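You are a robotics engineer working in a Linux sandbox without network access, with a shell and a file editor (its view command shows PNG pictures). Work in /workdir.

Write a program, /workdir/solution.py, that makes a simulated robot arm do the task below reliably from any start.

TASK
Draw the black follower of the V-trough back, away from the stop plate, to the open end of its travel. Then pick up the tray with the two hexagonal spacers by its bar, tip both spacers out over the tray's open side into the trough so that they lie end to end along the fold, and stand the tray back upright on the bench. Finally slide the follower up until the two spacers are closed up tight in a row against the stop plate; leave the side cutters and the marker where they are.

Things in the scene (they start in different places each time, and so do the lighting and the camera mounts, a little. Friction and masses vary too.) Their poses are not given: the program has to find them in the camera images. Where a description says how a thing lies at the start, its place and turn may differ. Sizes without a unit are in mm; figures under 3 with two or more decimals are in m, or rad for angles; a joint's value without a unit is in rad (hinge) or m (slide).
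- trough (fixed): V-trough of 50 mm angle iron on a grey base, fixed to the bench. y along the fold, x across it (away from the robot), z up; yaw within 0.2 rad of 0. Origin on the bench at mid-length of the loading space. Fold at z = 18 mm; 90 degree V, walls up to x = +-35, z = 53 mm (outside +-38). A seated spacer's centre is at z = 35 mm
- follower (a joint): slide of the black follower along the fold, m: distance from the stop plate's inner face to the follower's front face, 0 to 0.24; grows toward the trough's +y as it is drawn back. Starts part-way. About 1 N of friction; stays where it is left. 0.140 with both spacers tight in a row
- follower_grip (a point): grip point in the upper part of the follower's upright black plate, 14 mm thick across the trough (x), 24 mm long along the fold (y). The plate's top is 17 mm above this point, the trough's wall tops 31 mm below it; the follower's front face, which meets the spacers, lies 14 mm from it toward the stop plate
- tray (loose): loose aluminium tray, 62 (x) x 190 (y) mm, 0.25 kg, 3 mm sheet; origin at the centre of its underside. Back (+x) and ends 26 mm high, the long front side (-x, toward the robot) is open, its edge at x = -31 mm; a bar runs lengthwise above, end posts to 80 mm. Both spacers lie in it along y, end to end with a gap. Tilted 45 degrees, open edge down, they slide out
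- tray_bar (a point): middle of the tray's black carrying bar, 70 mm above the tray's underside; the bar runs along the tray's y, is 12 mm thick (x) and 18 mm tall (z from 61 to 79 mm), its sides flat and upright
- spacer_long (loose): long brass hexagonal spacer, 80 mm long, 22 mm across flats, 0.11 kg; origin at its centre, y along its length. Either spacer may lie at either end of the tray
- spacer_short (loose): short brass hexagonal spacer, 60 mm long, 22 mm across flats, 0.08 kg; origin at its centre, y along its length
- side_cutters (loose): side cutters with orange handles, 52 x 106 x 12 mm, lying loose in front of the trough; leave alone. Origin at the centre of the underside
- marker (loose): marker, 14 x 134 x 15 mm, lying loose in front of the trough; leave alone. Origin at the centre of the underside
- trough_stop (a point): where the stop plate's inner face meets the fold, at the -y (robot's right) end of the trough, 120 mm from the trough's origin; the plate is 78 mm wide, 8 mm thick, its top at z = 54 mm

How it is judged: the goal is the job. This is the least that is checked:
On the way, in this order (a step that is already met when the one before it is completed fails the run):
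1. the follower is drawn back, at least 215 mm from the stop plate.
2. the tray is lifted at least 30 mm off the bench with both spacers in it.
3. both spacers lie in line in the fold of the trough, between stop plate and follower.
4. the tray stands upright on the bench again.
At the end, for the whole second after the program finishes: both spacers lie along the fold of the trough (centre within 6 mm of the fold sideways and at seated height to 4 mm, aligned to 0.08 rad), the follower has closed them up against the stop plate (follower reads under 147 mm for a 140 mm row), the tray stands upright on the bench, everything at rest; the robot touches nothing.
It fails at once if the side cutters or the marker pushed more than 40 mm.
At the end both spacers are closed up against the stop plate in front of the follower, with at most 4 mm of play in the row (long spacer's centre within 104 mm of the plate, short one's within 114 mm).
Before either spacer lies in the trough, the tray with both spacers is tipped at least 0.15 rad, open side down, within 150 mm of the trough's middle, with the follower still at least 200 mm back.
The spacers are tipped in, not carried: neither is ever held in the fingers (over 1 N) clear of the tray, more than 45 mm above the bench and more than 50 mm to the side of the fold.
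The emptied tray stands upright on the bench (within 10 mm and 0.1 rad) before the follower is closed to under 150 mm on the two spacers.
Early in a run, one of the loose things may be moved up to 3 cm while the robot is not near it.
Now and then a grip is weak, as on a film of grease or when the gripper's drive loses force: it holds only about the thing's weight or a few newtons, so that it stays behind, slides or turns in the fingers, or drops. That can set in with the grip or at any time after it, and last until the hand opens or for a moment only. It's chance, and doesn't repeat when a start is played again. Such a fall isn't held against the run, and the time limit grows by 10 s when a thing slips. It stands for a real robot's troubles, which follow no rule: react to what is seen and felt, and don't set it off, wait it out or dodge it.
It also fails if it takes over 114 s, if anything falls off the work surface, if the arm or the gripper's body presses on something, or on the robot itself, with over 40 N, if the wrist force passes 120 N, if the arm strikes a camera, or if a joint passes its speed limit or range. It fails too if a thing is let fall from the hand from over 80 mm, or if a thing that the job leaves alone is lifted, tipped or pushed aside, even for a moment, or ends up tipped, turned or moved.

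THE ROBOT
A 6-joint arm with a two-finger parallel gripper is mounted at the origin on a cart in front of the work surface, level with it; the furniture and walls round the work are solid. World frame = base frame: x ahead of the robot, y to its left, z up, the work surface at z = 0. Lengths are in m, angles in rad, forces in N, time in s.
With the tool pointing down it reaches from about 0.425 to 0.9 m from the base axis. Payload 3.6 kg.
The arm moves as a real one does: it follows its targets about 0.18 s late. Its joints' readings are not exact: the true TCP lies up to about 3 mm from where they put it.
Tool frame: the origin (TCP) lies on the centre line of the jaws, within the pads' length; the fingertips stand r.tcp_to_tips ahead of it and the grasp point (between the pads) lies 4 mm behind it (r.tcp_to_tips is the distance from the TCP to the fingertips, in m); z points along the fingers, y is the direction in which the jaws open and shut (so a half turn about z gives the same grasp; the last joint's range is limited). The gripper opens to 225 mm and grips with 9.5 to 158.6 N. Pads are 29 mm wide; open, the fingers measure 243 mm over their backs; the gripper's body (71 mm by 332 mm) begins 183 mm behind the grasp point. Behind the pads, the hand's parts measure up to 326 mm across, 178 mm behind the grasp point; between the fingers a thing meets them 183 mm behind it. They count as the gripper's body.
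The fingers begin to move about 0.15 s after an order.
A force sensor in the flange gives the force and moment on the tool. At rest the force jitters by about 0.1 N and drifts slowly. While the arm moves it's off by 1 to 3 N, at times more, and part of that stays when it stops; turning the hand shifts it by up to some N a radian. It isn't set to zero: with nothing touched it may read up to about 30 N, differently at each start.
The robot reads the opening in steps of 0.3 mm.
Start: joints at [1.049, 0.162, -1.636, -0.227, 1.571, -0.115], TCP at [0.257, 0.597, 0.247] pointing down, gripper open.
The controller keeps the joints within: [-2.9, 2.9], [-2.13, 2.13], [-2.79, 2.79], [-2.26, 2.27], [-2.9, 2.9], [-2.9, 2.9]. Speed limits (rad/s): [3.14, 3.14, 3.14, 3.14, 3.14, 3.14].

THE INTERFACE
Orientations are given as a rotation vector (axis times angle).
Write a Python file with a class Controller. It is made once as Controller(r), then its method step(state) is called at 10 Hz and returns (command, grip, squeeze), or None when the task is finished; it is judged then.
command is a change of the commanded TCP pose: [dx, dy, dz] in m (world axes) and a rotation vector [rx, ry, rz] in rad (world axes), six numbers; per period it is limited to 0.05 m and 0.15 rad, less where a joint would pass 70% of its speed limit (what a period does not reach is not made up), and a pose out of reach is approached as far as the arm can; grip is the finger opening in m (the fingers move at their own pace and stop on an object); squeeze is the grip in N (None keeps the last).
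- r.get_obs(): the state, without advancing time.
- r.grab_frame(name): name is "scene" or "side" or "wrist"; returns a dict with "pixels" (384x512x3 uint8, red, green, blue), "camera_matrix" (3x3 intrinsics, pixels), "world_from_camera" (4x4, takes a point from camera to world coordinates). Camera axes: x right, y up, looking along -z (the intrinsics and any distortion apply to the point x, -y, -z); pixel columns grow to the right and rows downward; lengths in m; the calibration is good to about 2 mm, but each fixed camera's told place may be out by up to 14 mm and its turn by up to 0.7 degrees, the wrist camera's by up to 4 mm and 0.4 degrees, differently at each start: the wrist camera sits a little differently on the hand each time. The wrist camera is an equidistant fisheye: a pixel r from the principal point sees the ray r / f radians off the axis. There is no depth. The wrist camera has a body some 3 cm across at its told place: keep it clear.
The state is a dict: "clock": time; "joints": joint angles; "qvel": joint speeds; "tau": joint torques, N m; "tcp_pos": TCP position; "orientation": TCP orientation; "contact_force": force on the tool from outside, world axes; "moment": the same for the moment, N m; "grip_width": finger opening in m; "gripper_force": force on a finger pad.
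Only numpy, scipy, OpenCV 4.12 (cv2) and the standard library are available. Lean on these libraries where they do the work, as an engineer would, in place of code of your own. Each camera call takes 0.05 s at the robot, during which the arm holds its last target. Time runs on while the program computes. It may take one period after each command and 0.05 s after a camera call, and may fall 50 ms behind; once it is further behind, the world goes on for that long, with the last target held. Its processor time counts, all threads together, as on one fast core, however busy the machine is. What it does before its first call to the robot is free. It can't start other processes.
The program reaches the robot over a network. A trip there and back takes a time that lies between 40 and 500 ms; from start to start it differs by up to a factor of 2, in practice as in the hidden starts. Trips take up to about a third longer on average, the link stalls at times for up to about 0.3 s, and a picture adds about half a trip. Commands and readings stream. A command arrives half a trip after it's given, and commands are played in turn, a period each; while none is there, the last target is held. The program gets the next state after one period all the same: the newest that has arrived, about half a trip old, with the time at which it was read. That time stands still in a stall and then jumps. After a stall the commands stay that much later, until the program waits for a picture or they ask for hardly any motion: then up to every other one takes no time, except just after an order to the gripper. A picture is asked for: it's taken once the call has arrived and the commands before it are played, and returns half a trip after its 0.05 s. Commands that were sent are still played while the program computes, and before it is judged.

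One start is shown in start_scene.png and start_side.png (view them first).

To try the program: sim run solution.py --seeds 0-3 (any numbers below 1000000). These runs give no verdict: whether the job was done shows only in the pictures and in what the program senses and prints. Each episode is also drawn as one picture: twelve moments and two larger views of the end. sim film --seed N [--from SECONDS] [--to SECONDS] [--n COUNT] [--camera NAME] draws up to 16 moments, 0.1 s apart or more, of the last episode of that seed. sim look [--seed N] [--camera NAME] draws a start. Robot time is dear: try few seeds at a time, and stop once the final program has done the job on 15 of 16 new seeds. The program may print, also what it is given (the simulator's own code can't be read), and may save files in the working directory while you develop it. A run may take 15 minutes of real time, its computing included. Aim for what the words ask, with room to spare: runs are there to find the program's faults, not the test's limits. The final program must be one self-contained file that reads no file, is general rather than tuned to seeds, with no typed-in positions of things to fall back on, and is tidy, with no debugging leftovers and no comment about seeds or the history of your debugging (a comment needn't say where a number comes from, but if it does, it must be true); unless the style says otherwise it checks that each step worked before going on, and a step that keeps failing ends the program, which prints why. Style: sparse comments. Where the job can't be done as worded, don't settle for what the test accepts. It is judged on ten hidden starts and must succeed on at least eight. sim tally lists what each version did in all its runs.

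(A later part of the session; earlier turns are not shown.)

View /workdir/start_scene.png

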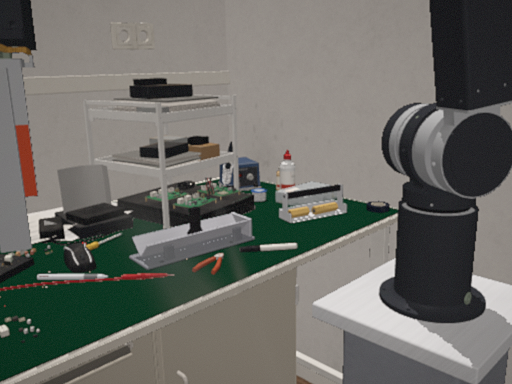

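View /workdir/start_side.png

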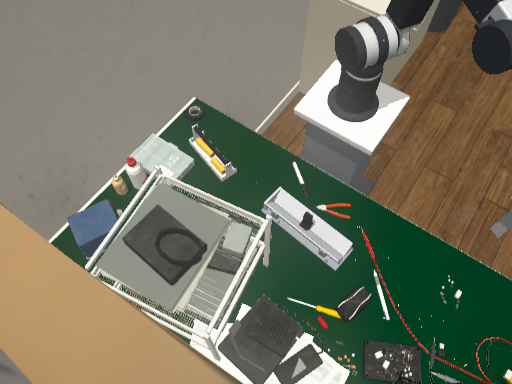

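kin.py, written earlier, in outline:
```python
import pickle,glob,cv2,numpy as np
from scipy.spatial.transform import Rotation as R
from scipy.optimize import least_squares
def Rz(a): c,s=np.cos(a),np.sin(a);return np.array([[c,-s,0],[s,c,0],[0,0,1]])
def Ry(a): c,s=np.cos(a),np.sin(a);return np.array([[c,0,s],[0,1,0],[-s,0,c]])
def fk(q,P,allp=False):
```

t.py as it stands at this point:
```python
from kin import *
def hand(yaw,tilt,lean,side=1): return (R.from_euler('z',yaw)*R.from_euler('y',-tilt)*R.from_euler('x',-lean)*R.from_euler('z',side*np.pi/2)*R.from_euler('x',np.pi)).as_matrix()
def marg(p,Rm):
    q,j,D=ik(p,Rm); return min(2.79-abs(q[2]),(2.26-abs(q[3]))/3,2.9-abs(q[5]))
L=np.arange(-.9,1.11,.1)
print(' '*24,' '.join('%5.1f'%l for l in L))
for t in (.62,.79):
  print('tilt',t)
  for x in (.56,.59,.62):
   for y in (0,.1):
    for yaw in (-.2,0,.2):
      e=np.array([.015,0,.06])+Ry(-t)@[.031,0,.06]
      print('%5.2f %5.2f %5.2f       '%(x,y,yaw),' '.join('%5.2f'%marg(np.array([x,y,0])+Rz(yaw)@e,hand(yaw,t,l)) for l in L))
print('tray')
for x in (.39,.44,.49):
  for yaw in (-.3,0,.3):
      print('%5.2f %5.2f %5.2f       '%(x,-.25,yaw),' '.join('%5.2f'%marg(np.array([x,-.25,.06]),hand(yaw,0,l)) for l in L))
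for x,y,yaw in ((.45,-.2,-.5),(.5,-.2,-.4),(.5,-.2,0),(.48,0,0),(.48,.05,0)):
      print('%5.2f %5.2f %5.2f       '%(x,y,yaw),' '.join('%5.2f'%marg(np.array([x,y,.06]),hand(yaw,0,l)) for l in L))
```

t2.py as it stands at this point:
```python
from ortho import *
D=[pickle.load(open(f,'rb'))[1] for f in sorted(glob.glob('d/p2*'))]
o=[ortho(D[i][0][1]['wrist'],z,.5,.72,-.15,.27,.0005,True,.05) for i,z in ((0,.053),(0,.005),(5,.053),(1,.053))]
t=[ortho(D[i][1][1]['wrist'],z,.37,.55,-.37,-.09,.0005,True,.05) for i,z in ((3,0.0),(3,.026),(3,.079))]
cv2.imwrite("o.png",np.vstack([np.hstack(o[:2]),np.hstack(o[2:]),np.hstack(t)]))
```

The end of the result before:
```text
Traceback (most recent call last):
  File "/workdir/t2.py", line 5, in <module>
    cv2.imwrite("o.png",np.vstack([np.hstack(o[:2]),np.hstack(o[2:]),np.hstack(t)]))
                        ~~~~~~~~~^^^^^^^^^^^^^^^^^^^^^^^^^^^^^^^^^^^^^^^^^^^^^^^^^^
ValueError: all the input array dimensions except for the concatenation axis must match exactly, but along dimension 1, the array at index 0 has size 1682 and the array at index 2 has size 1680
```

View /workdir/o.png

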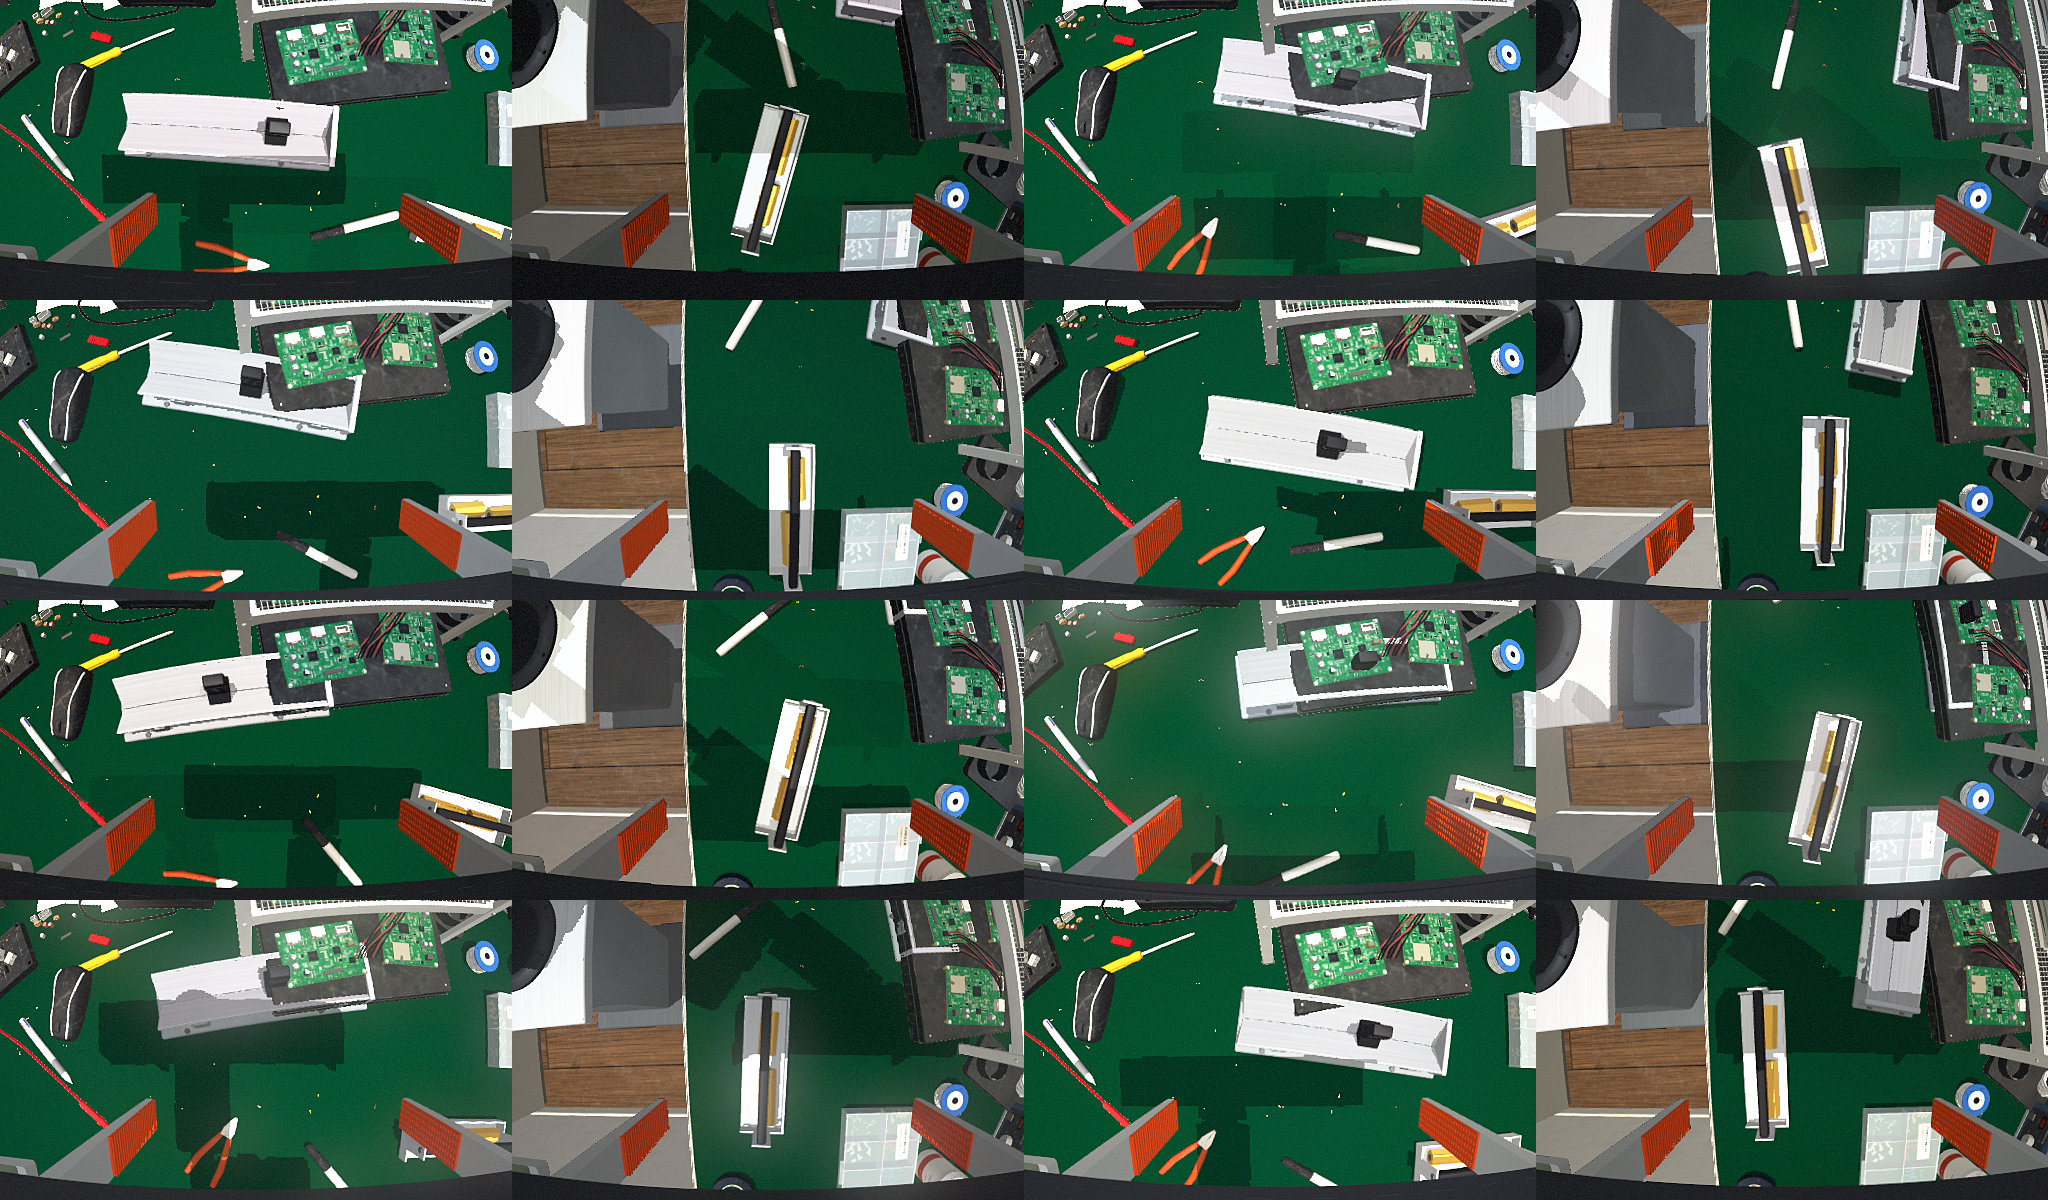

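```bash
cd /workdir; sed -i 's/np.hstack(o\[:2\]),np.hstack(o\[2:\])/np.hstack(o[:2])[:,:1680],np.hstack(o[2:])[:,:1680]/' t2.py; python3 t2.py
```

View /workdir/o.png

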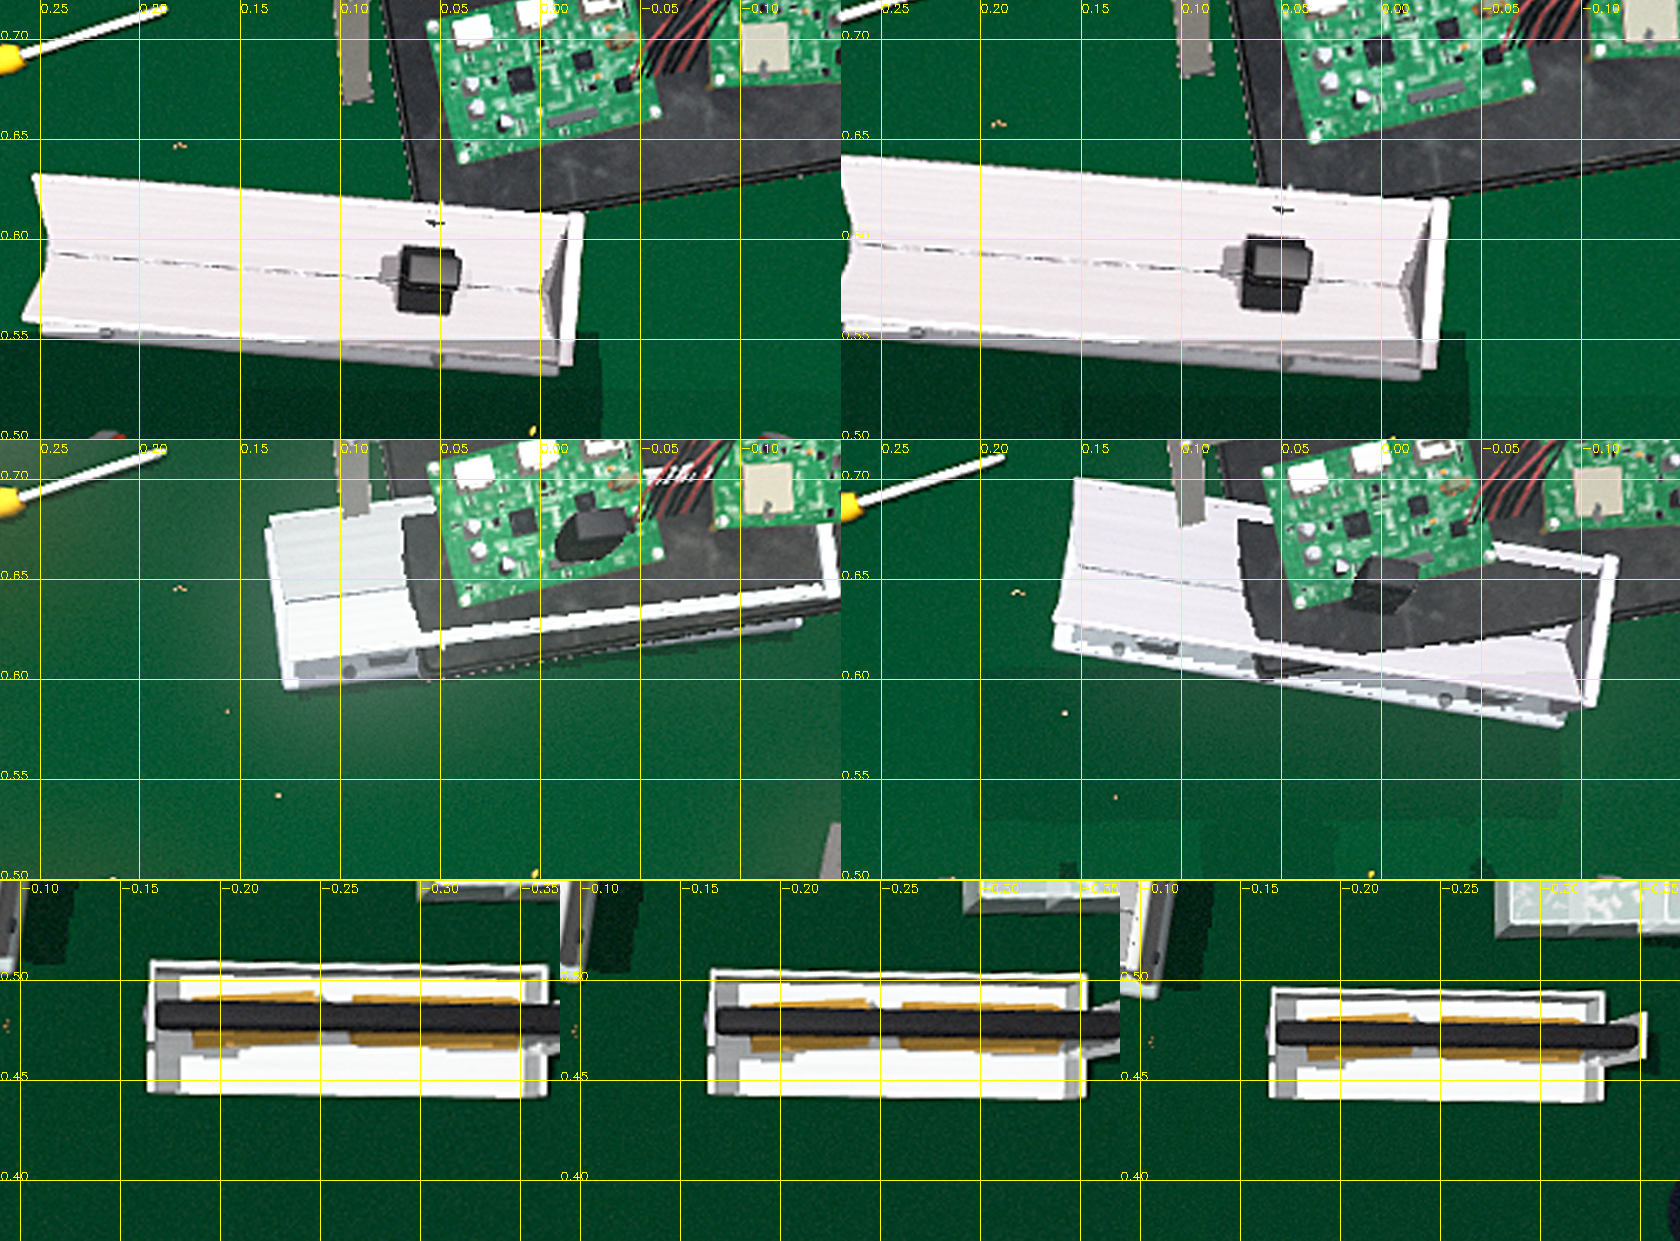

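```bash
cd /workdir; cat > vis.py <<'E'
"""Load two hexagonal spacers from a tray into a V-trough and close them up."""
import itertools

import cv2
import numpy as np
from scipy.optimize import minimize
from scipy.spatial.transform import Rotation

MM = 1e-3


def pose(x=0.0, y=0.0, z=0.0, rx=0.0, ry=0.0, rz=0.0):
    T = np.eye(4)
    T[:3, :3] = Rotation.from_euler("xyz", [rx, ry, rz]).as_matrix()
    T[:3, 3] = x, y, z
    return T


def apply(T, points):
    return np.asarray(points) @ T[:3, :3].T + T[:3, 3]


inv = np.linalg.inv


def yaw_of(T):
    return np.arctan2(-T[0, 1], T[1, 1])


def gap(A, B):
    """Distance and angle between two poses."""
    turn = Rotation.from_matrix(A[:3, :3].T @ B[:3, :3]).magnitude()
    return np.linalg.norm(A[:3, 3] - B[:3, 3]), turn


# ---------------------------------------------------------------- vision

# Boxes as (low corner, high corner). The tray's last box is its black bar.
TRAY_BOXES = MM * np.array([
    [(-31, -95, 0), (31, 95, 3)], [(28, -95, 0), (31, 95, 26)],
    [(-31, -95, 0), (31, -92, 26)], [(-31, 92, 0), (31, 95, 26)],
    [(-12, -95, 0), (12, -92, 80)], [(-12, 92, 0), (12, 95, 80)],
    [(-6, -92, 61), (6, 92, 79)]])
FOLLOWER_BOXES = MM * np.array([[(-7, 2, 45), (7, 26, 101)], [(-16, 0, 38), (16, 28, 48)]])
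# Edges as (start, end, direction from the bright side to the dark side).
TROUGH_EDGES = [
    ((-37.5, -128, 52), (-37.5, 148, 52), (-1, 0, 0)),
    ((37.5, -128, 52), (37.5, 148, 52), (1, 0, 0)),
    ((-45, -130, 2), (-45, 150, 2), (-1, 0, 0)),
    ((-39, -128, 54), (39, -128, 54), (0, -1, 0)),
    ((-35, 148, 53), (0, 148, 18), (0, 1, 0)),
    ((35, 148, 53), (0, 148, 18), (0, 1, 0))]


class View:
    """One fisheye wrist picture, with the robot's own hand masked out."""

    def __init__(self, frame, hand, opening):
        self.rgb = frame["pixels"]
        self.K = frame["camera_matrix"]
        self.camera = frame["world_from_camera"]
        self.hidden = np.zeros(self.rgb.shape[:2], np.uint8)
        self.hidden[268:] = 1
        for side in (-1, 1):
            finger = [(x * half, side * (opening / 2 + y), z)
                      for z, half, thick in ((0.011, 0.017, 0.011), (-0.18, 0.02, 0.036))
                      for x in (-1, 1) for y in (-0.003, thick)]
            hull = cv2.convexHull(self.project(apply(hand, finger)).astype(np.int32))
            cv2.fillConvexPoly(self.hidden, hull, 1)
        self.red = self._shade(self.rgb[..., 0])
        self.green = self._shade(self.rgb[..., 1])

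    def _shade(self, channel):
        shade = np.log(cv2.GaussianBlur(channel.astype(np.float32), (0, 0), 0.7) + 40)
        shade[self.hidden > 0] = np.nan
        return shade

    def project(self, points):
        T = self.camera.astype(np.float32)
        x, y, z = np.moveaxis((np.float32(points) - T[:3, 3]) @ T[:3, :3], -1, 0)
        r = np.sqrt(x * x + y * y) + 1e-9
        scale = float(self.K[0, 0]) * np.arctan2(r, -z) / r
        return np.stack([float(self.K[0, 2]) + scale * x, float(self.K[1, 2]) - scale * y], -1)

    def sample(self, image, points):
        uv = self.project(points)
        values = cv2.remap(image, uv.reshape(-1, *uv.shape[-2:]), None, cv2.INTER_LINEAR,
                           borderValue=np.nan)
        return values.reshape(uv.shape[:-1] + image.shape[2:])

    def contrast(self, image, bright, dark):
        """Mean agreement, -1 to 1, of the picture with bright/dark point pairs."""
        step = self.sample(image, bright) - self.sample(image, dark)
        return np.nan_to_num(np.tanh(step / 0.5)).mean(-1)

    def eye(self, T):
        return apply(inv(T), self.camera[:3, 3])


def first_box(boxes, eye, points):
    """Index of the first box on the ray from the eye through each point, or -1."""
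    t = (boxes[None] - eye) / (points - eye + 1e-12)[:, None, None]
    enter, leave = t.min(2).max(-1), t.max(2).min(-1)
    enter[enter > leave] = np.inf
    return np.where(np.isfinite(enter.min(1)), enter.argmin(1), -1)


def outline_pairs(boxes, n_solid, eye, reach, spacing):
    """Point pairs (on, off) that straddle the outline of the first n_solid boxes."""
    inner, outer = [], []
    for box, axis, a, b in itertools.product(boxes, range(3), (0, 1), (0, 1)):
        i, j = (axis + 1) % 3, (axis + 2) % 3
        if ((eye[i] > box[a, i]) == a) == ((eye[j] > box[b, j]) == b):
            continue
        along = np.arange(box[0, axis] + spacing / 2, box[1, axis], spacing)
        points = np.zeros((len(along), 3))
        points[:, axis], points[:, i], points[:, j] = along, box[a, i], box[b, j]
        normal = np.cross(np.eye(3)[axis], points - eye)
        normal *= reach / np.linalg.norm(normal, axis=1, keepdims=True)
        inner.append(points - normal)
        outer.append(points + normal)
    sides = np.array([np.vstack(inner), np.vstack(outer)])
    hit = np.array([first_box(boxes, eye, side) for side in sides])
    solid = (hit >= 0) & (hit < n_solid)
    keep = np.flatnonzero(solid[0] != solid[1])
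    on = solid[1, keep].astype(int)
    return sides[on, keep], sides[1 - on, keep]


def tray_pairs(eye, reach, spacing):
    return outline_pairs(TRAY_BOXES, len(TRAY_BOXES) - 1, eye, reach, spacing)


def trough_pairs(eye, reach, spacing):
    bright, dark = [], []
    for a, b, out in TROUGH_EDGES:
        count = int(np.linalg.norm(np.subtract(a, b)) * MM / spacing) + 1
        points = MM * np.linspace(a, b, 2 * count + 1)[1::2]
        bright.append(points - reach * np.array(out))
        dark.append(points + reach * np.array(out))
    return np.vstack(bright), np.vstack(dark)


def refine(view, pairs, T, free, reaches=(3.5 * MM, 1.3 * MM)):
    """Polish the pose T along the free axes (0-5: x, y, z, rx, ry, rz of the thing)."""
    def moved(values):
        delta = np.zeros(6)
        delta[free] = values
        return T @ pose(*delta * [1, 1, 1, 10, 10, 10])

    for reach in reaches:
        bright, dark = pairs(view.eye(T), reach, 4 * MM)

        def cost(values):
            M = moved(values)
            return -view.contrast(view.red, apply(M, bright), apply(M, dark))

        simplex = np.vstack([np.zeros(len(free)), reach * np.eye(len(free))])
        best = minimize(cost, simplex[0], method="Nelder-Mead",
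                        options=dict(initial_simplex=simplex, xatol=2e-4, fatol=2e-3))
        T = moved(best.x)
    return T, -best.fun


def search(view, pairs, xs, ys, yaws):
    """Best pose, and its score, of a thing that stands on the bench within the given ranges."""
    grid = np.float32([(x, y, 0) for x in np.arange(*xs, 6 * MM) for y in np.arange(*ys, 7 * MM)])
    bright, dark = pairs(view.eye(pose(*grid.mean(0))), 4 * MM, 14 * MM)
    found = []
    for yaw in np.arange(*yaws, 0.05):
        turn = pose(rz=yaw)
        scores = view.contrast(view.red, grid[:, None] + np.float32(apply(turn, bright)),
                               grid[:, None] + np.float32(apply(turn, dark)))
        found.append((scores.max(), pose(*grid[scores.argmax()], rz=yaw)))
    found.sort(key=lambda f: -f[0])
    return max((refine(view, pairs, T, [0, 1, 5]) for _, T in found[:3]), key=lambda f: f[1])


def find_follower(view, trough):
    """Distance of the follower from the stop plate."""
    travels = np.arange(0, 0.244, 2 * MM)
    scores = []
    for travel in travels:
        T = trough @ pose(y=travel - 0.12)
        if len(scores) % 15 == 0:
            dark, bright = outline_pairs(FOLLOWER_BOXES, 2, view.eye(T), 2.5 * MM, 3 * MM)
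        scores.append(view.contrast(view.green, apply(T, bright), apply(T, dark)))
    return travels[np.argmax(scores)], max(scores)
E
cat > t3.py <<'E'
from vis import *
import pickle,glob,time
def hp(s):
    T=np.eye(4);T[:3,:3]=Rotation.from_rotvec(s['orientation']).as_matrix();T[:3,3]=s['tcp_pos'];return T
def draw(v,items,c,S=3,w=130,h=100):
    im=v.rgb[...,::-1].copy();im[v.hidden>0]//=2
    im=cv2.resize(im,None,fx=S,fy=S,interpolation=cv2.INTER_CUBIC)
    for T,(a,b) in items:
        for u in v.project(apply(T,(a+b)/2)): cv2.circle(im,tuple(int(k) for k in (u+.5)*S),1,(255,0,255),-1)
    u=v.project(c).astype(int);x=np.clip(u[0]-w,0,512-2*w);y=np.clip(u[1]-h,0,384-2*h)
    return im[y*S:(y+2*h)*S,x*S:(x+2*w)*S]
if __name__=="__main__":
  A=[];B=[]
  for f in sorted(glob.glob('d/p2*')):
    log,fr=pickle.load(open(f,'rb'))
    s,F=fr[0];t=time.process_time();v=View(F['wrist'],hp(s),s['grip_width'])
    T,sc=search(v,trough_pairs,(.5,.72),(-.08,.22),(-.25,.26));t1=time.process_time();fo,fs=find_follower(v,T)
    print('trough',T[:2,3].round(4),round(yaw_of(T),3),round(sc,2),'fol',fo,round(fs,2),round(t1-t,2),round(time.process_time()-t1,2),end=' | ')
    Tf=T@pose(y=fo-.12)
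    A.append(draw(v,[(T,trough_pairs(0,.001,.006)),(Tf,outline_pairs(FOLLOWER_BOXES,2,v.eye(Tf),.001,.003))],T[:3,3],w=125,h=65))
    s,F=fr[1];t=time.process_time();v=View(F['wrist'],hp(s),s['grip_width'])
    T,sc=search(v,tray_pairs,(.34,.55),(-.34,-.14),(-.5,.51))
    print('tray',T[:2,3].round(4),round(yaw_of(T),3),round(sc,2),round(time.process_time()-t,2))
    B.append(draw(v,[(T,tray_pairs(v.eye(T),.001,.004))],T[:3,3],w=60,h=100))
  cv2.imwrite('o.png',np.vstack([np.hstack(A[i:i+2]) for i in range(0,8,2)]))
  cv2.imwrite('o2.png',np.vstack([np.hstack(B[i:i+4]) for i in range(0,8,4)]))
E
python3 t3.py
```

View /workdir/o.png

View /workdir/o2.png

```text
trough [0.5853 0.1095] -0.076 0.78 fol 0.052000000000000005 0.91 0.42 0.03 | tray [ 0.4301 -0.2452] -0.262 0.93 0.42
trough [0.6439 0.0147] -0.153 0.69 fol 0.15 0.43 0.25 0.02 | tray [ 0.4327 -0.2921] 0.218 0.74 0.84
trough [0.6405 0.0801] -0.181 0.71 fol 0.112 0.89 0.37 0.03 | tray [ 0.4622 -0.2965] 0.005 0.7 0.58
trough [0.5665 0.0302] -0.156 0.66 fol 0.096 0.94 0.27 0.03 | tray [ 0.4736 -0.2583] -0.013 0.93 0.53
trough [0.6324 0.1377] 0.124 0.67 fol 0.096 0.93 0.3 0.02 | tray [ 0.4613 -0.2392] -0.219 0.94 0.39
trough [ 0.6627 -0.0101] 0.121 0.49 fol 0.098 0.4 0.21 0.03 | tray [ 0.474 -0.256] -0.208 0.85 0.65
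trough [0.6417 0.0634] 0.154 0.61 fol 0.1 0.6 0.31 0.03 | tray [ 0.4239 -0.2321] -0.042 0.84 0.56
trough [ 0.5821 -0.0126] -0.125 0.67 fol 0.08600000000000001 0.94 0.33 0.02 | tray [ 0.3907 -0.2243] 0.036 0.93 0.76
```

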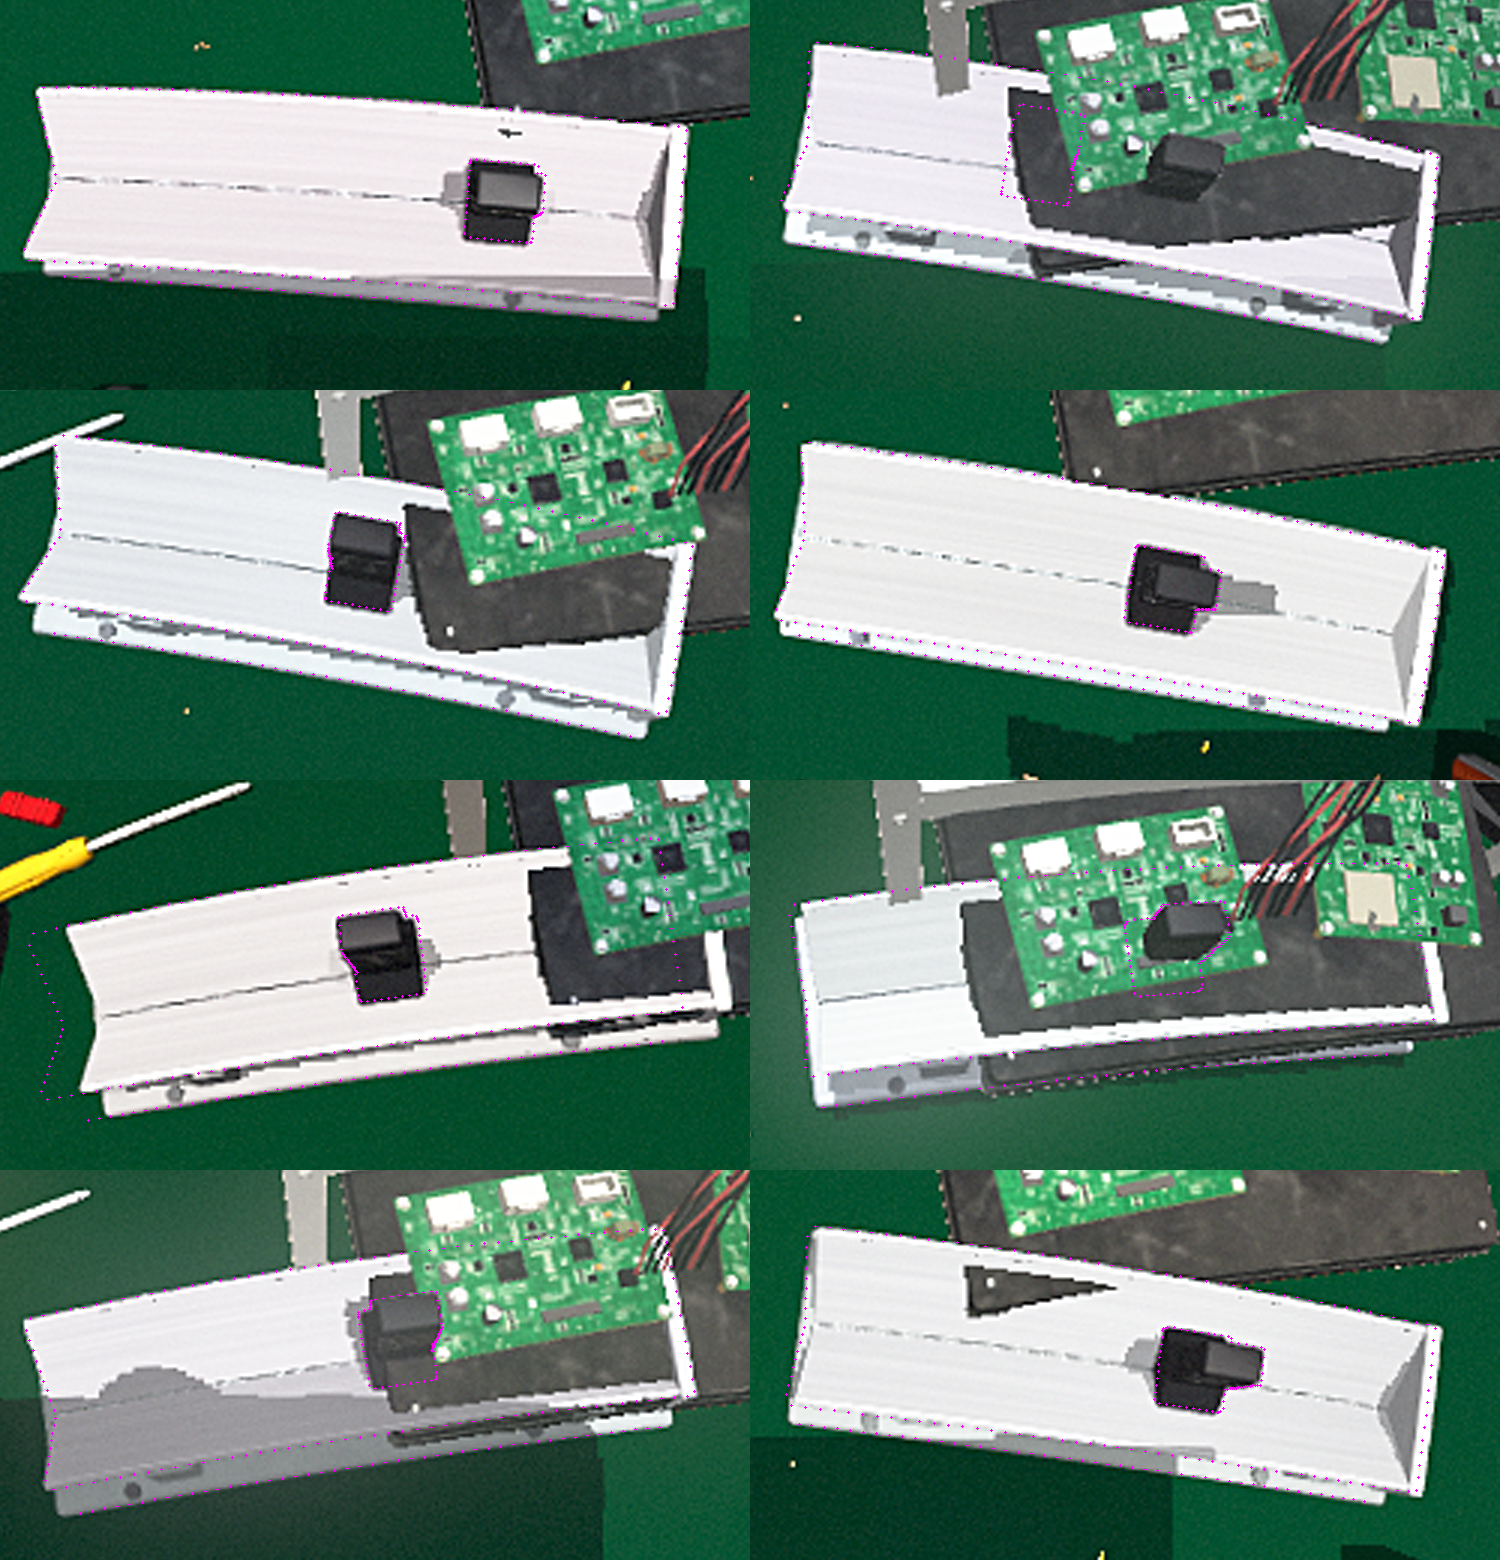

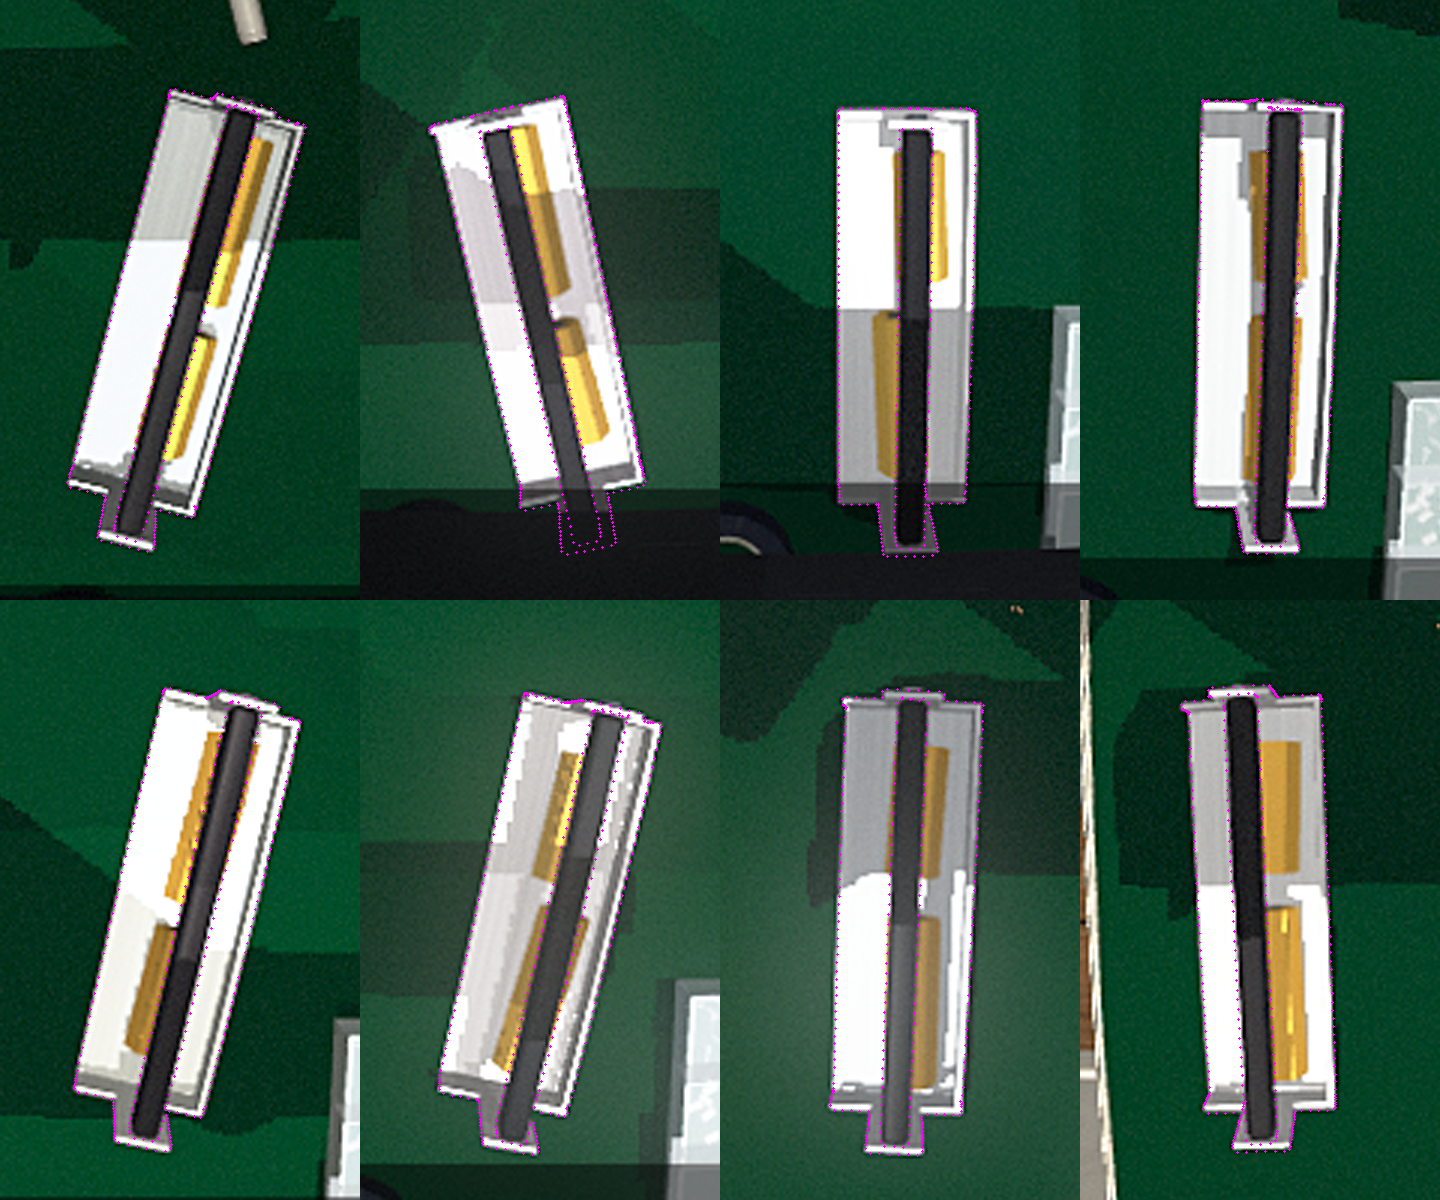

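```bash
cd /workdir; cat > t.py <<'E'
from kin import *
from vis import pose,apply,inv
def grasp(l): return pose(z=.07)@pose(rx=-l)@pose(rz=np.pi/2)@pose(rx=np.pi)@pose(z=.008)
def clear(H):
    q,j,D=ik(H[:3,3],H[:3,:3]);p0,p1,p2,p3,p4,p5=fk(q,P0,True)
    def d(a,b):
        P=apply(inv(H),np.linspace(a,b,30));lo=np.array([-.0355,-.166,-.30]);hi=np.array([.0355,.166,-.182])
        return np.linalg.norm(P-np.clip(P,lo,hi),axis=1).min()
    return q,d(p1,p2),d(np.zeros(3),p0),D
for lean in (.9,1.0,1.1):
 print('lean',lean)
 for x,y,yaw in ((.56,-.02,.2),(.56,-.02,.1),(.56,-.02,0),(.66,-.02,.2),(.66,-.02,.1),(.56,.06,.2),(.56,.14,.2),(.56,.14,-.2),(.66,.14,-.2),(.6,.05,0)):
  o=[]
  for t in (0,.62,.79):
    H=pose(x,y,rz=yaw)@pose(.012,0,.055)@pose(ry=-t)@pose(.031)@grasp(lean)
    q,a,b,D=clear(H);o.append("q3 %.2f q4 %.2f q5 %.2f fore %.3f base %.3f"%(q[2],q[3],q[4],a,b))
  print(x,y,yaw,' | '.join(o))
 for x,y,yaw in ((.39,-.25,-.3),(.39,-.25,-.15),(.43,-.25,-.2),(.43,-.25,0),(.47,-.25,0),(.47,-.25,-.1),(.47,-.3,-.1),(.47,-.22,.1),(.46,0,0),(.46,0,.1),(.48,-.1,0)):
    q,a,b,D=clear(pose(x,y,rz=yaw)@grasp(lean));print('  tray',x,y,yaw,q,"%.3f %.3f"%(a,b))
E
python3 t.py
```

```text
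lean 0.9
0.56 -0.02 0.2 q3 -2.12 q4 -0.76 q5 0.68 fore 0.090 base 0.422 | q3 -2.63 q4 -2.31 q5 0.57 fore 0.093 base 0.295 | q3 -2.62 q4 -2.78 q5 0.53 fore 0.079 base 0.274
0.56 -0.02 0.1 q3 -2.00 q4 -0.55 q5 0.70 fore 0.106 base 0.434 | q3 -2.59 q4 -1.89 q5 0.54 fore 0.120 base 0.323 | q3 -2.64 q4 -2.38 q5 0.48 fore 0.122 base 0.303
0.56 -0.02 0 q3 -1.88 q4 -0.36 q5 0.73 fore 0.124 base 0.447 | q3 -2.50 q4 -1.45 q5 0.53 fore 0.152 base 0.350 | q3 -2.60 q4 -1.87 q5 0.46 fore 0.159 base 0.334
0.66 -0.02 0.2 q3 -1.86 q4 -0.73 q5 0.68 fore 0.083 base 0.520 | q3 -2.34 q4 -2.12 q5 0.60 fore 0.083 base 0.387 | q3 -2.33 q4 -2.50 q5 0.58 fore 0.074 base 0.366
0.66 -0.02 0.1 q3 -1.73 q4 -0.51 q5 0.69 fore 0.097 base 0.532 | q3 -2.31 q4 -1.81 q5 0.56 fore 0.102 base 0.413 | q3 -2.34 q4 -2.21 q5 0.51 fore 0.100 base 0.392
0.56 0.06 0.2 q3 -1.94 q4 -0.47 q5 0.71 fore 0.113 base 0.442 | q3 -2.55 q4 -1.70 q5 0.53 fore 0.133 base 0.338 | q3 -2.62 q4 -2.17 q5 0.47 fore 0.136 base 0.319
0.56 0.14 0.2 q3 -1.74 q4 -0.22 q5 0.75 fore 0.137 base 0.475 | q3 -2.37 q4 -1.15 q5 0.53 fore 0.171 base 0.385 | q3 -2.49 q4 -1.47 q5 0.45 fore 0.179 base 0.371
0.56 0.14 -0.2 q3 -1.25 q4 0.32 q5 0.91 fore 0.193 base 0.538 | q3 -1.79 q4 -0.07 q5 0.66 fore 0.210 base 0.473 | q3 -1.86 q4 -0.09 q5 0.58 fore 0.202 base 0.465
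0.66 0.14 -0.2 q3 -0.87 q4 0.46 q5 0.88 fore 0.186 base 0.626 | q3 -1.59 q4 -0.12 q5 0.61 fore 0.210 base 0.555 | q3 -1.70 q4 -0.19 q5 0.53 fore 0.208 base 0.546
0.6 0.05 0 q3 -1.62 q4 -0.14 q5 0.76 fore 0.142 base 0.504 | q3 -2.26 q4 -1.03 q5 0.54 fore 0.176 base 0.416 | q3 -2.39 q4 -1.32 q5 0.45 fore 0.183 base 0.404
  tray 0.39 -0.25 -0.3 [-0.0983  0.3142 -2.5185 -1.0145  0.696  -1.2529] 0.100 0.280
  tray 0.39 -0.25 -0.15 [-0.0854  0.4574 -2.6872 -1.4926  0.6734 -1.4671] 0.080 0.257
  tray 0.43 -0.25 -0.2 [-0.081   0.4119 -2.5155 -1.2081  0.6797 -1.3808] 0.086 0.305
  tray 0.43 -0.25 0 [-0.0784  0.6924 -2.7087 -1.9288  0.6747 -1.6965] 0.081 0.264
  tray 0.47 -0.25 0 [-0.0717  0.6476 -2.5903 -1.7571  0.674  -1.6858] 0.082 0.304
  tray 0.47 -0.25 -0.1 [-0.0704  0.5215 -2.5026 -1.4161  0.6713 -1.5232] 0.079 0.327
  tray 0.47 -0.3 -0.1 [-0.1709  0.6405 -2.5098 -1.6685  0.674  -1.6845] 0.081 0.332
  tray 0.47 -0.22 0.1 [-0.0114  0.7216 -2.6607 -1.9507  0.6786 -1.7488] 0.082 0.280
  tray 0.46 0 0 [ 0.4266  0.2911 -2.2224 -0.462   0.7769 -0.9394] 0.151 0.315
  tray 0.46 0 0.1 [ 0.4475  0.2773 -2.3316 -0.6328  0.7429 -1.0433] 0.133 0.300
  tray 0.48 -0.1 0 [ 0.2339  0.3397 -2.3931 -0.8779  0.7044 -1.2048] 0.107 0.314
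lean 1.0
0.56 -0.02 0.2 q3 -2.09 q4 -0.68 q5 0.60 fore 0.096 base 0.422 | q3 -2.59 q4 -2.08 q5 0.47 fore 0.106 base 0.312 | q3 -2.61 q4 -2.53 q5 0.42 fore 0.105 base 0.295
0.56 -0.02 0.1 q3 -1.96 q4 -0.44 q5 0.62 fore 0.116 base 0.435 | q3 -2.52 q4 -1.58 q5 0.46 fore 0.142 base 0.341 | q3 -2.60 q4 -2.00 q5 0.39 fore 0.149 base 0.326
0.56 -0.02 0 q3 -1.82 q4 -0.24 q5 0.65 fore 0.137 base 0.450 | q3 -2.40 q4 -1.10 q5 0.46 fore 0.175 base 0.365 | q3 -2.51 q4 -1.39 q5 0.39 fore 0.184 base 0.353
0.66 -0.02 0.2 q3 -1.84 q4 -0.67 q5 0.58 fore 0.086 base 0.520 | q3 -2.30 q4 -1.99 q5 0.49 fore 0.087 base 0.403 | q3 -2.29 q4 -2.36 q5 0.46 fore 0.084 base 0.384
0.66 -0.02 0.1 q3 -1.70 q4 -0.42 q5 0.60 fore 0.104 base 0.533 | q3 -2.26 q4 -1.61 q5 0.46 fore 0.116 base 0.431 | q3 -2.30 q4 -1.99 q5 0.41 fore 0.116 base 0.413
0.56 0.06 0.2 q3 -1.89 q4 -0.35 q5 0.63 fore 0.124 base 0.444 | q3 -2.47 q4 -1.37 q5 0.46 fore 0.157 base 0.354 | q3 -2.57 q4 -1.74 q5 0.39 fore 0.165 base 0.340
0.56 0.14 0.2 q3 -1.67 q4 -0.09 q5 0.68 fore 0.150 base 0.479 | q3 -2.25 q4 -0.81 q5 0.48 fore 0.190 base 0.397 | q3 -2.36 q4 -1.00 q5 0.41 fore 0.198 base 0.387
0.56 0.14 -0.2 q3 -1.12 q4 0.49 q5 0.86 fore 0.200 base 0.547 | q3 -1.60 q4 0.18 q5 0.65 fore 0.206 base 0.487 | q3 -1.66 q4 0.19 q5 0.59 fore 0.191 base 0.481
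0.66 0.14 -0.2 q3 -0.67 q4 0.66 q5 0.83 fore 0.194 base 0.634 | q3 -1.39 q4 0.18 q5 0.60 fore 0.209 base 0.569 | q3 -1.47 q4 0.15 q5 0.53 fore 0.201 base 0.561
0.6 0.05 0 q3 -1.54 q4 -0.00 q5 0.69 fore 0.155 base 0.509 | q3 -2.14 q4 -0.70 q5 0.48 fore 0.193 base 0.428 | q3 -2.25 q4 -0.87 q5 0.41 fore 0.200 base 0.419
  tray 0.39 -0.25 -0.3 [-0.0539  0.3476 -2.4763 -0.8905  0.6161 -1.1356] 0.112 0.280
  tray 0.39 -0.25 -0.15 [-0.0355  0.4962 -2.6664 -1.4156  0.5809 -1.361 ] 0.084 0.257
  tray 0.43 -0.25 -0.2 [-0.037   0.447  -2.4883 -1.1171  0.5911 -1.2754] 0.093 0.305
  tray 0.43 -0.25 0 [-0.0278  0.7791 -2.7007 -1.9523  0.5714 -1.6223] 0.075 0.264
  tray 0.47 -0.25 0 [-0.0255  0.7261 -2.5834 -1.7783  0.5713 -1.6179] 0.078 0.304
  tray 0.47 -0.25 -0.1 [-0.027   0.57   -2.4893 -1.3754  0.5749 -1.4362] 0.079 0.327
  tray 0.47 -0.3 -0.1 [-0.1272  0.7149 -2.5035 -1.6899  0.5714 -1.6211] 0.078 0.332
  tray 0.47 -0.22 0.1 [ 0.0375  0.8175 -2.6525 -1.9962  0.5738 -1.6862] 0.075 0.280
  tray 0.46 0 0 [ 0.4624  0.3476 -2.1489 -0.3185  0.718  -0.8257] 0.166 0.320
  tray 0.46 0 0.1 [ 0.4863  0.3252 -2.268  -0.4917  0.677  -0.9255] 0.148 0.303
  tray 0.48 -0.1 0 [ 0.2745  0.376  -2.3468 -0.7526  0.6267 -1.0904] 0.120 0.315
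lean 1.1
0.56 -0.02 0.2 q3 -2.05 q4 -0.56 q5 0.51 fore 0.107 base 0.422 | q3 -2.55 q4 -1.75 q5 0.38 fore 0.130 base 0.330 | q3 -2.59 q4 -2.17 q5 0.33 fore 0.134 base 0.316
0.56 -0.02 0.1 q3 -1.90 q4 -0.30 q5 0.55 fore 0.131 base 0.437 | q3 -2.43 q4 -1.17 q5 0.39 fore 0.170 base 0.356 | q3 -2.53 q4 -1.46 q5 0.33 fore 0.180 base 0.345
0.56 -0.02 0 q3 -1.75 q4 -0.08 q5 0.59 fore 0.153 base 0.453 | q3 -2.26 q4 -0.70 q5 0.41 fore 0.195 base 0.377 | q3 -2.36 q4 -0.84 q5 0.35 fore 0.203 base 0.368
0.66 -0.02 0.2 q3 -1.81 q4 -0.59 q5 0.49 fore 0.092 base 0.520 | q3 -2.26 q4 -1.80 q5 0.39 fore 0.099 base 0.420 | q3 -2.26 q4 -2.16 q5 0.35 fore 0.097 base 0.405
0.66 -0.02 0.1 q3 -1.65 q4 -0.29 q5 0.52 fore 0.115 base 0.534 | q3 -2.20 q4 -1.32 q5 0.38 fore 0.140 base 0.448 | q3 -2.27 q4 -1.65 q5 0.33 fore 0.144 base 0.435
0.56 0.06 0.2 q3 -1.83 q4 -0.20 q5 0.56 fore 0.140 base 0.446 | q3 -2.36 q4 -0.96 q5 0.40 fore 0.182 base 0.368 | q3 -2.46 q4 -1.19 q5 0.34 fore 0.192 base 0.358
0.56 0.14 0.2 q3 -1.58 q4 0.08 q5 0.62 fore 0.165 base 0.483 | q3 -2.09 q4 -0.43 q5 0.44 fore 0.203 base 0.409 | q3 -2.18 q4 -0.52 q5 0.38 fore 0.207 base 0.401
0.56 0.14 -0.2 q3 -0.96 q4 0.67 q5 0.83 fore 0.205 base 0.555 | q3 -1.40 q4 0.44 q5 0.66 fore 0.198 base 0.501 | q3 -1.45 q4 0.45 q5 0.61 fore 0.177 base 0.496
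0.66 0.14 -0.2 q3 -0.36 q4 0.94 q5 0.78 fore 0.200 base 0.642 | q3 -1.14 q4 0.48 q5 0.60 fore 0.204 base 0.582 | q3 -1.21 q4 0.47 q5 0.55 fore 0.188 base 0.576
0.6 0.05 0 q3 -1.45 q4 0.16 q5 0.63 fore 0.169 base 0.513 | q3 -1.97 q4 -0.34 q5 0.45 fore 0.205 base 0.440 | q3 -2.06 q4 -0.41 q5 0.39 fore 0.207 base 0.432
  tray 0.39 -0.25 -0.3 [-0.0169  0.3795 -2.4172 -0.724   0.5438 -1.0006] 0.129 0.281
  tray 0.39 -0.25 -0.15 [ 0.0064  0.5148 -2.6319 -1.2788  0.4943 -1.2362] 0.093 0.257
  tray 0.43 -0.25 -0.2 [-0.0001  0.4726 -2.4468 -0.9766  0.5085 -1.1507] 0.105 0.305
  tray 0.43 -0.25 0 [ 0.0152  0.8467 -2.6858 -1.9319  0.471  -1.5373] 0.073 0.264
  tray 0.47 -0.25 0 [ 0.0139  0.7925 -2.57   -1.7644  0.471  -1.5401] 0.075 0.304
  tray 0.47 -0.25 -0.1 [ 0.0097  0.6054 -2.4666 -1.2893  0.4825 -1.3325] 0.082 0.327
  tray 0.47 -0.3 -0.1 [-0.09    0.7807 -2.491  -1.6812  0.4709 -1.5488] 0.075 0.332
  tray 0.47 -0.22 0.1 [ 0.0792  0.9007 -2.6373 -2.0082  0.4712 -1.6167] 0.070 0.280
  tray 0.46 0 0 [ 0.4919  0.4129 -2.0619 -0.1559  0.6672 -0.7025] 0.180 0.325
  tray 0.46 0 0.1 [ 0.5185  0.3804 -2.1891 -0.3249  0.6193 -0.7952] 0.165 0.306
  tray 0.48 -0.1 0 [ 0.3083  0.4137 -2.2837 -0.589   0.5563 -0.9587] 0.136 0.316
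```

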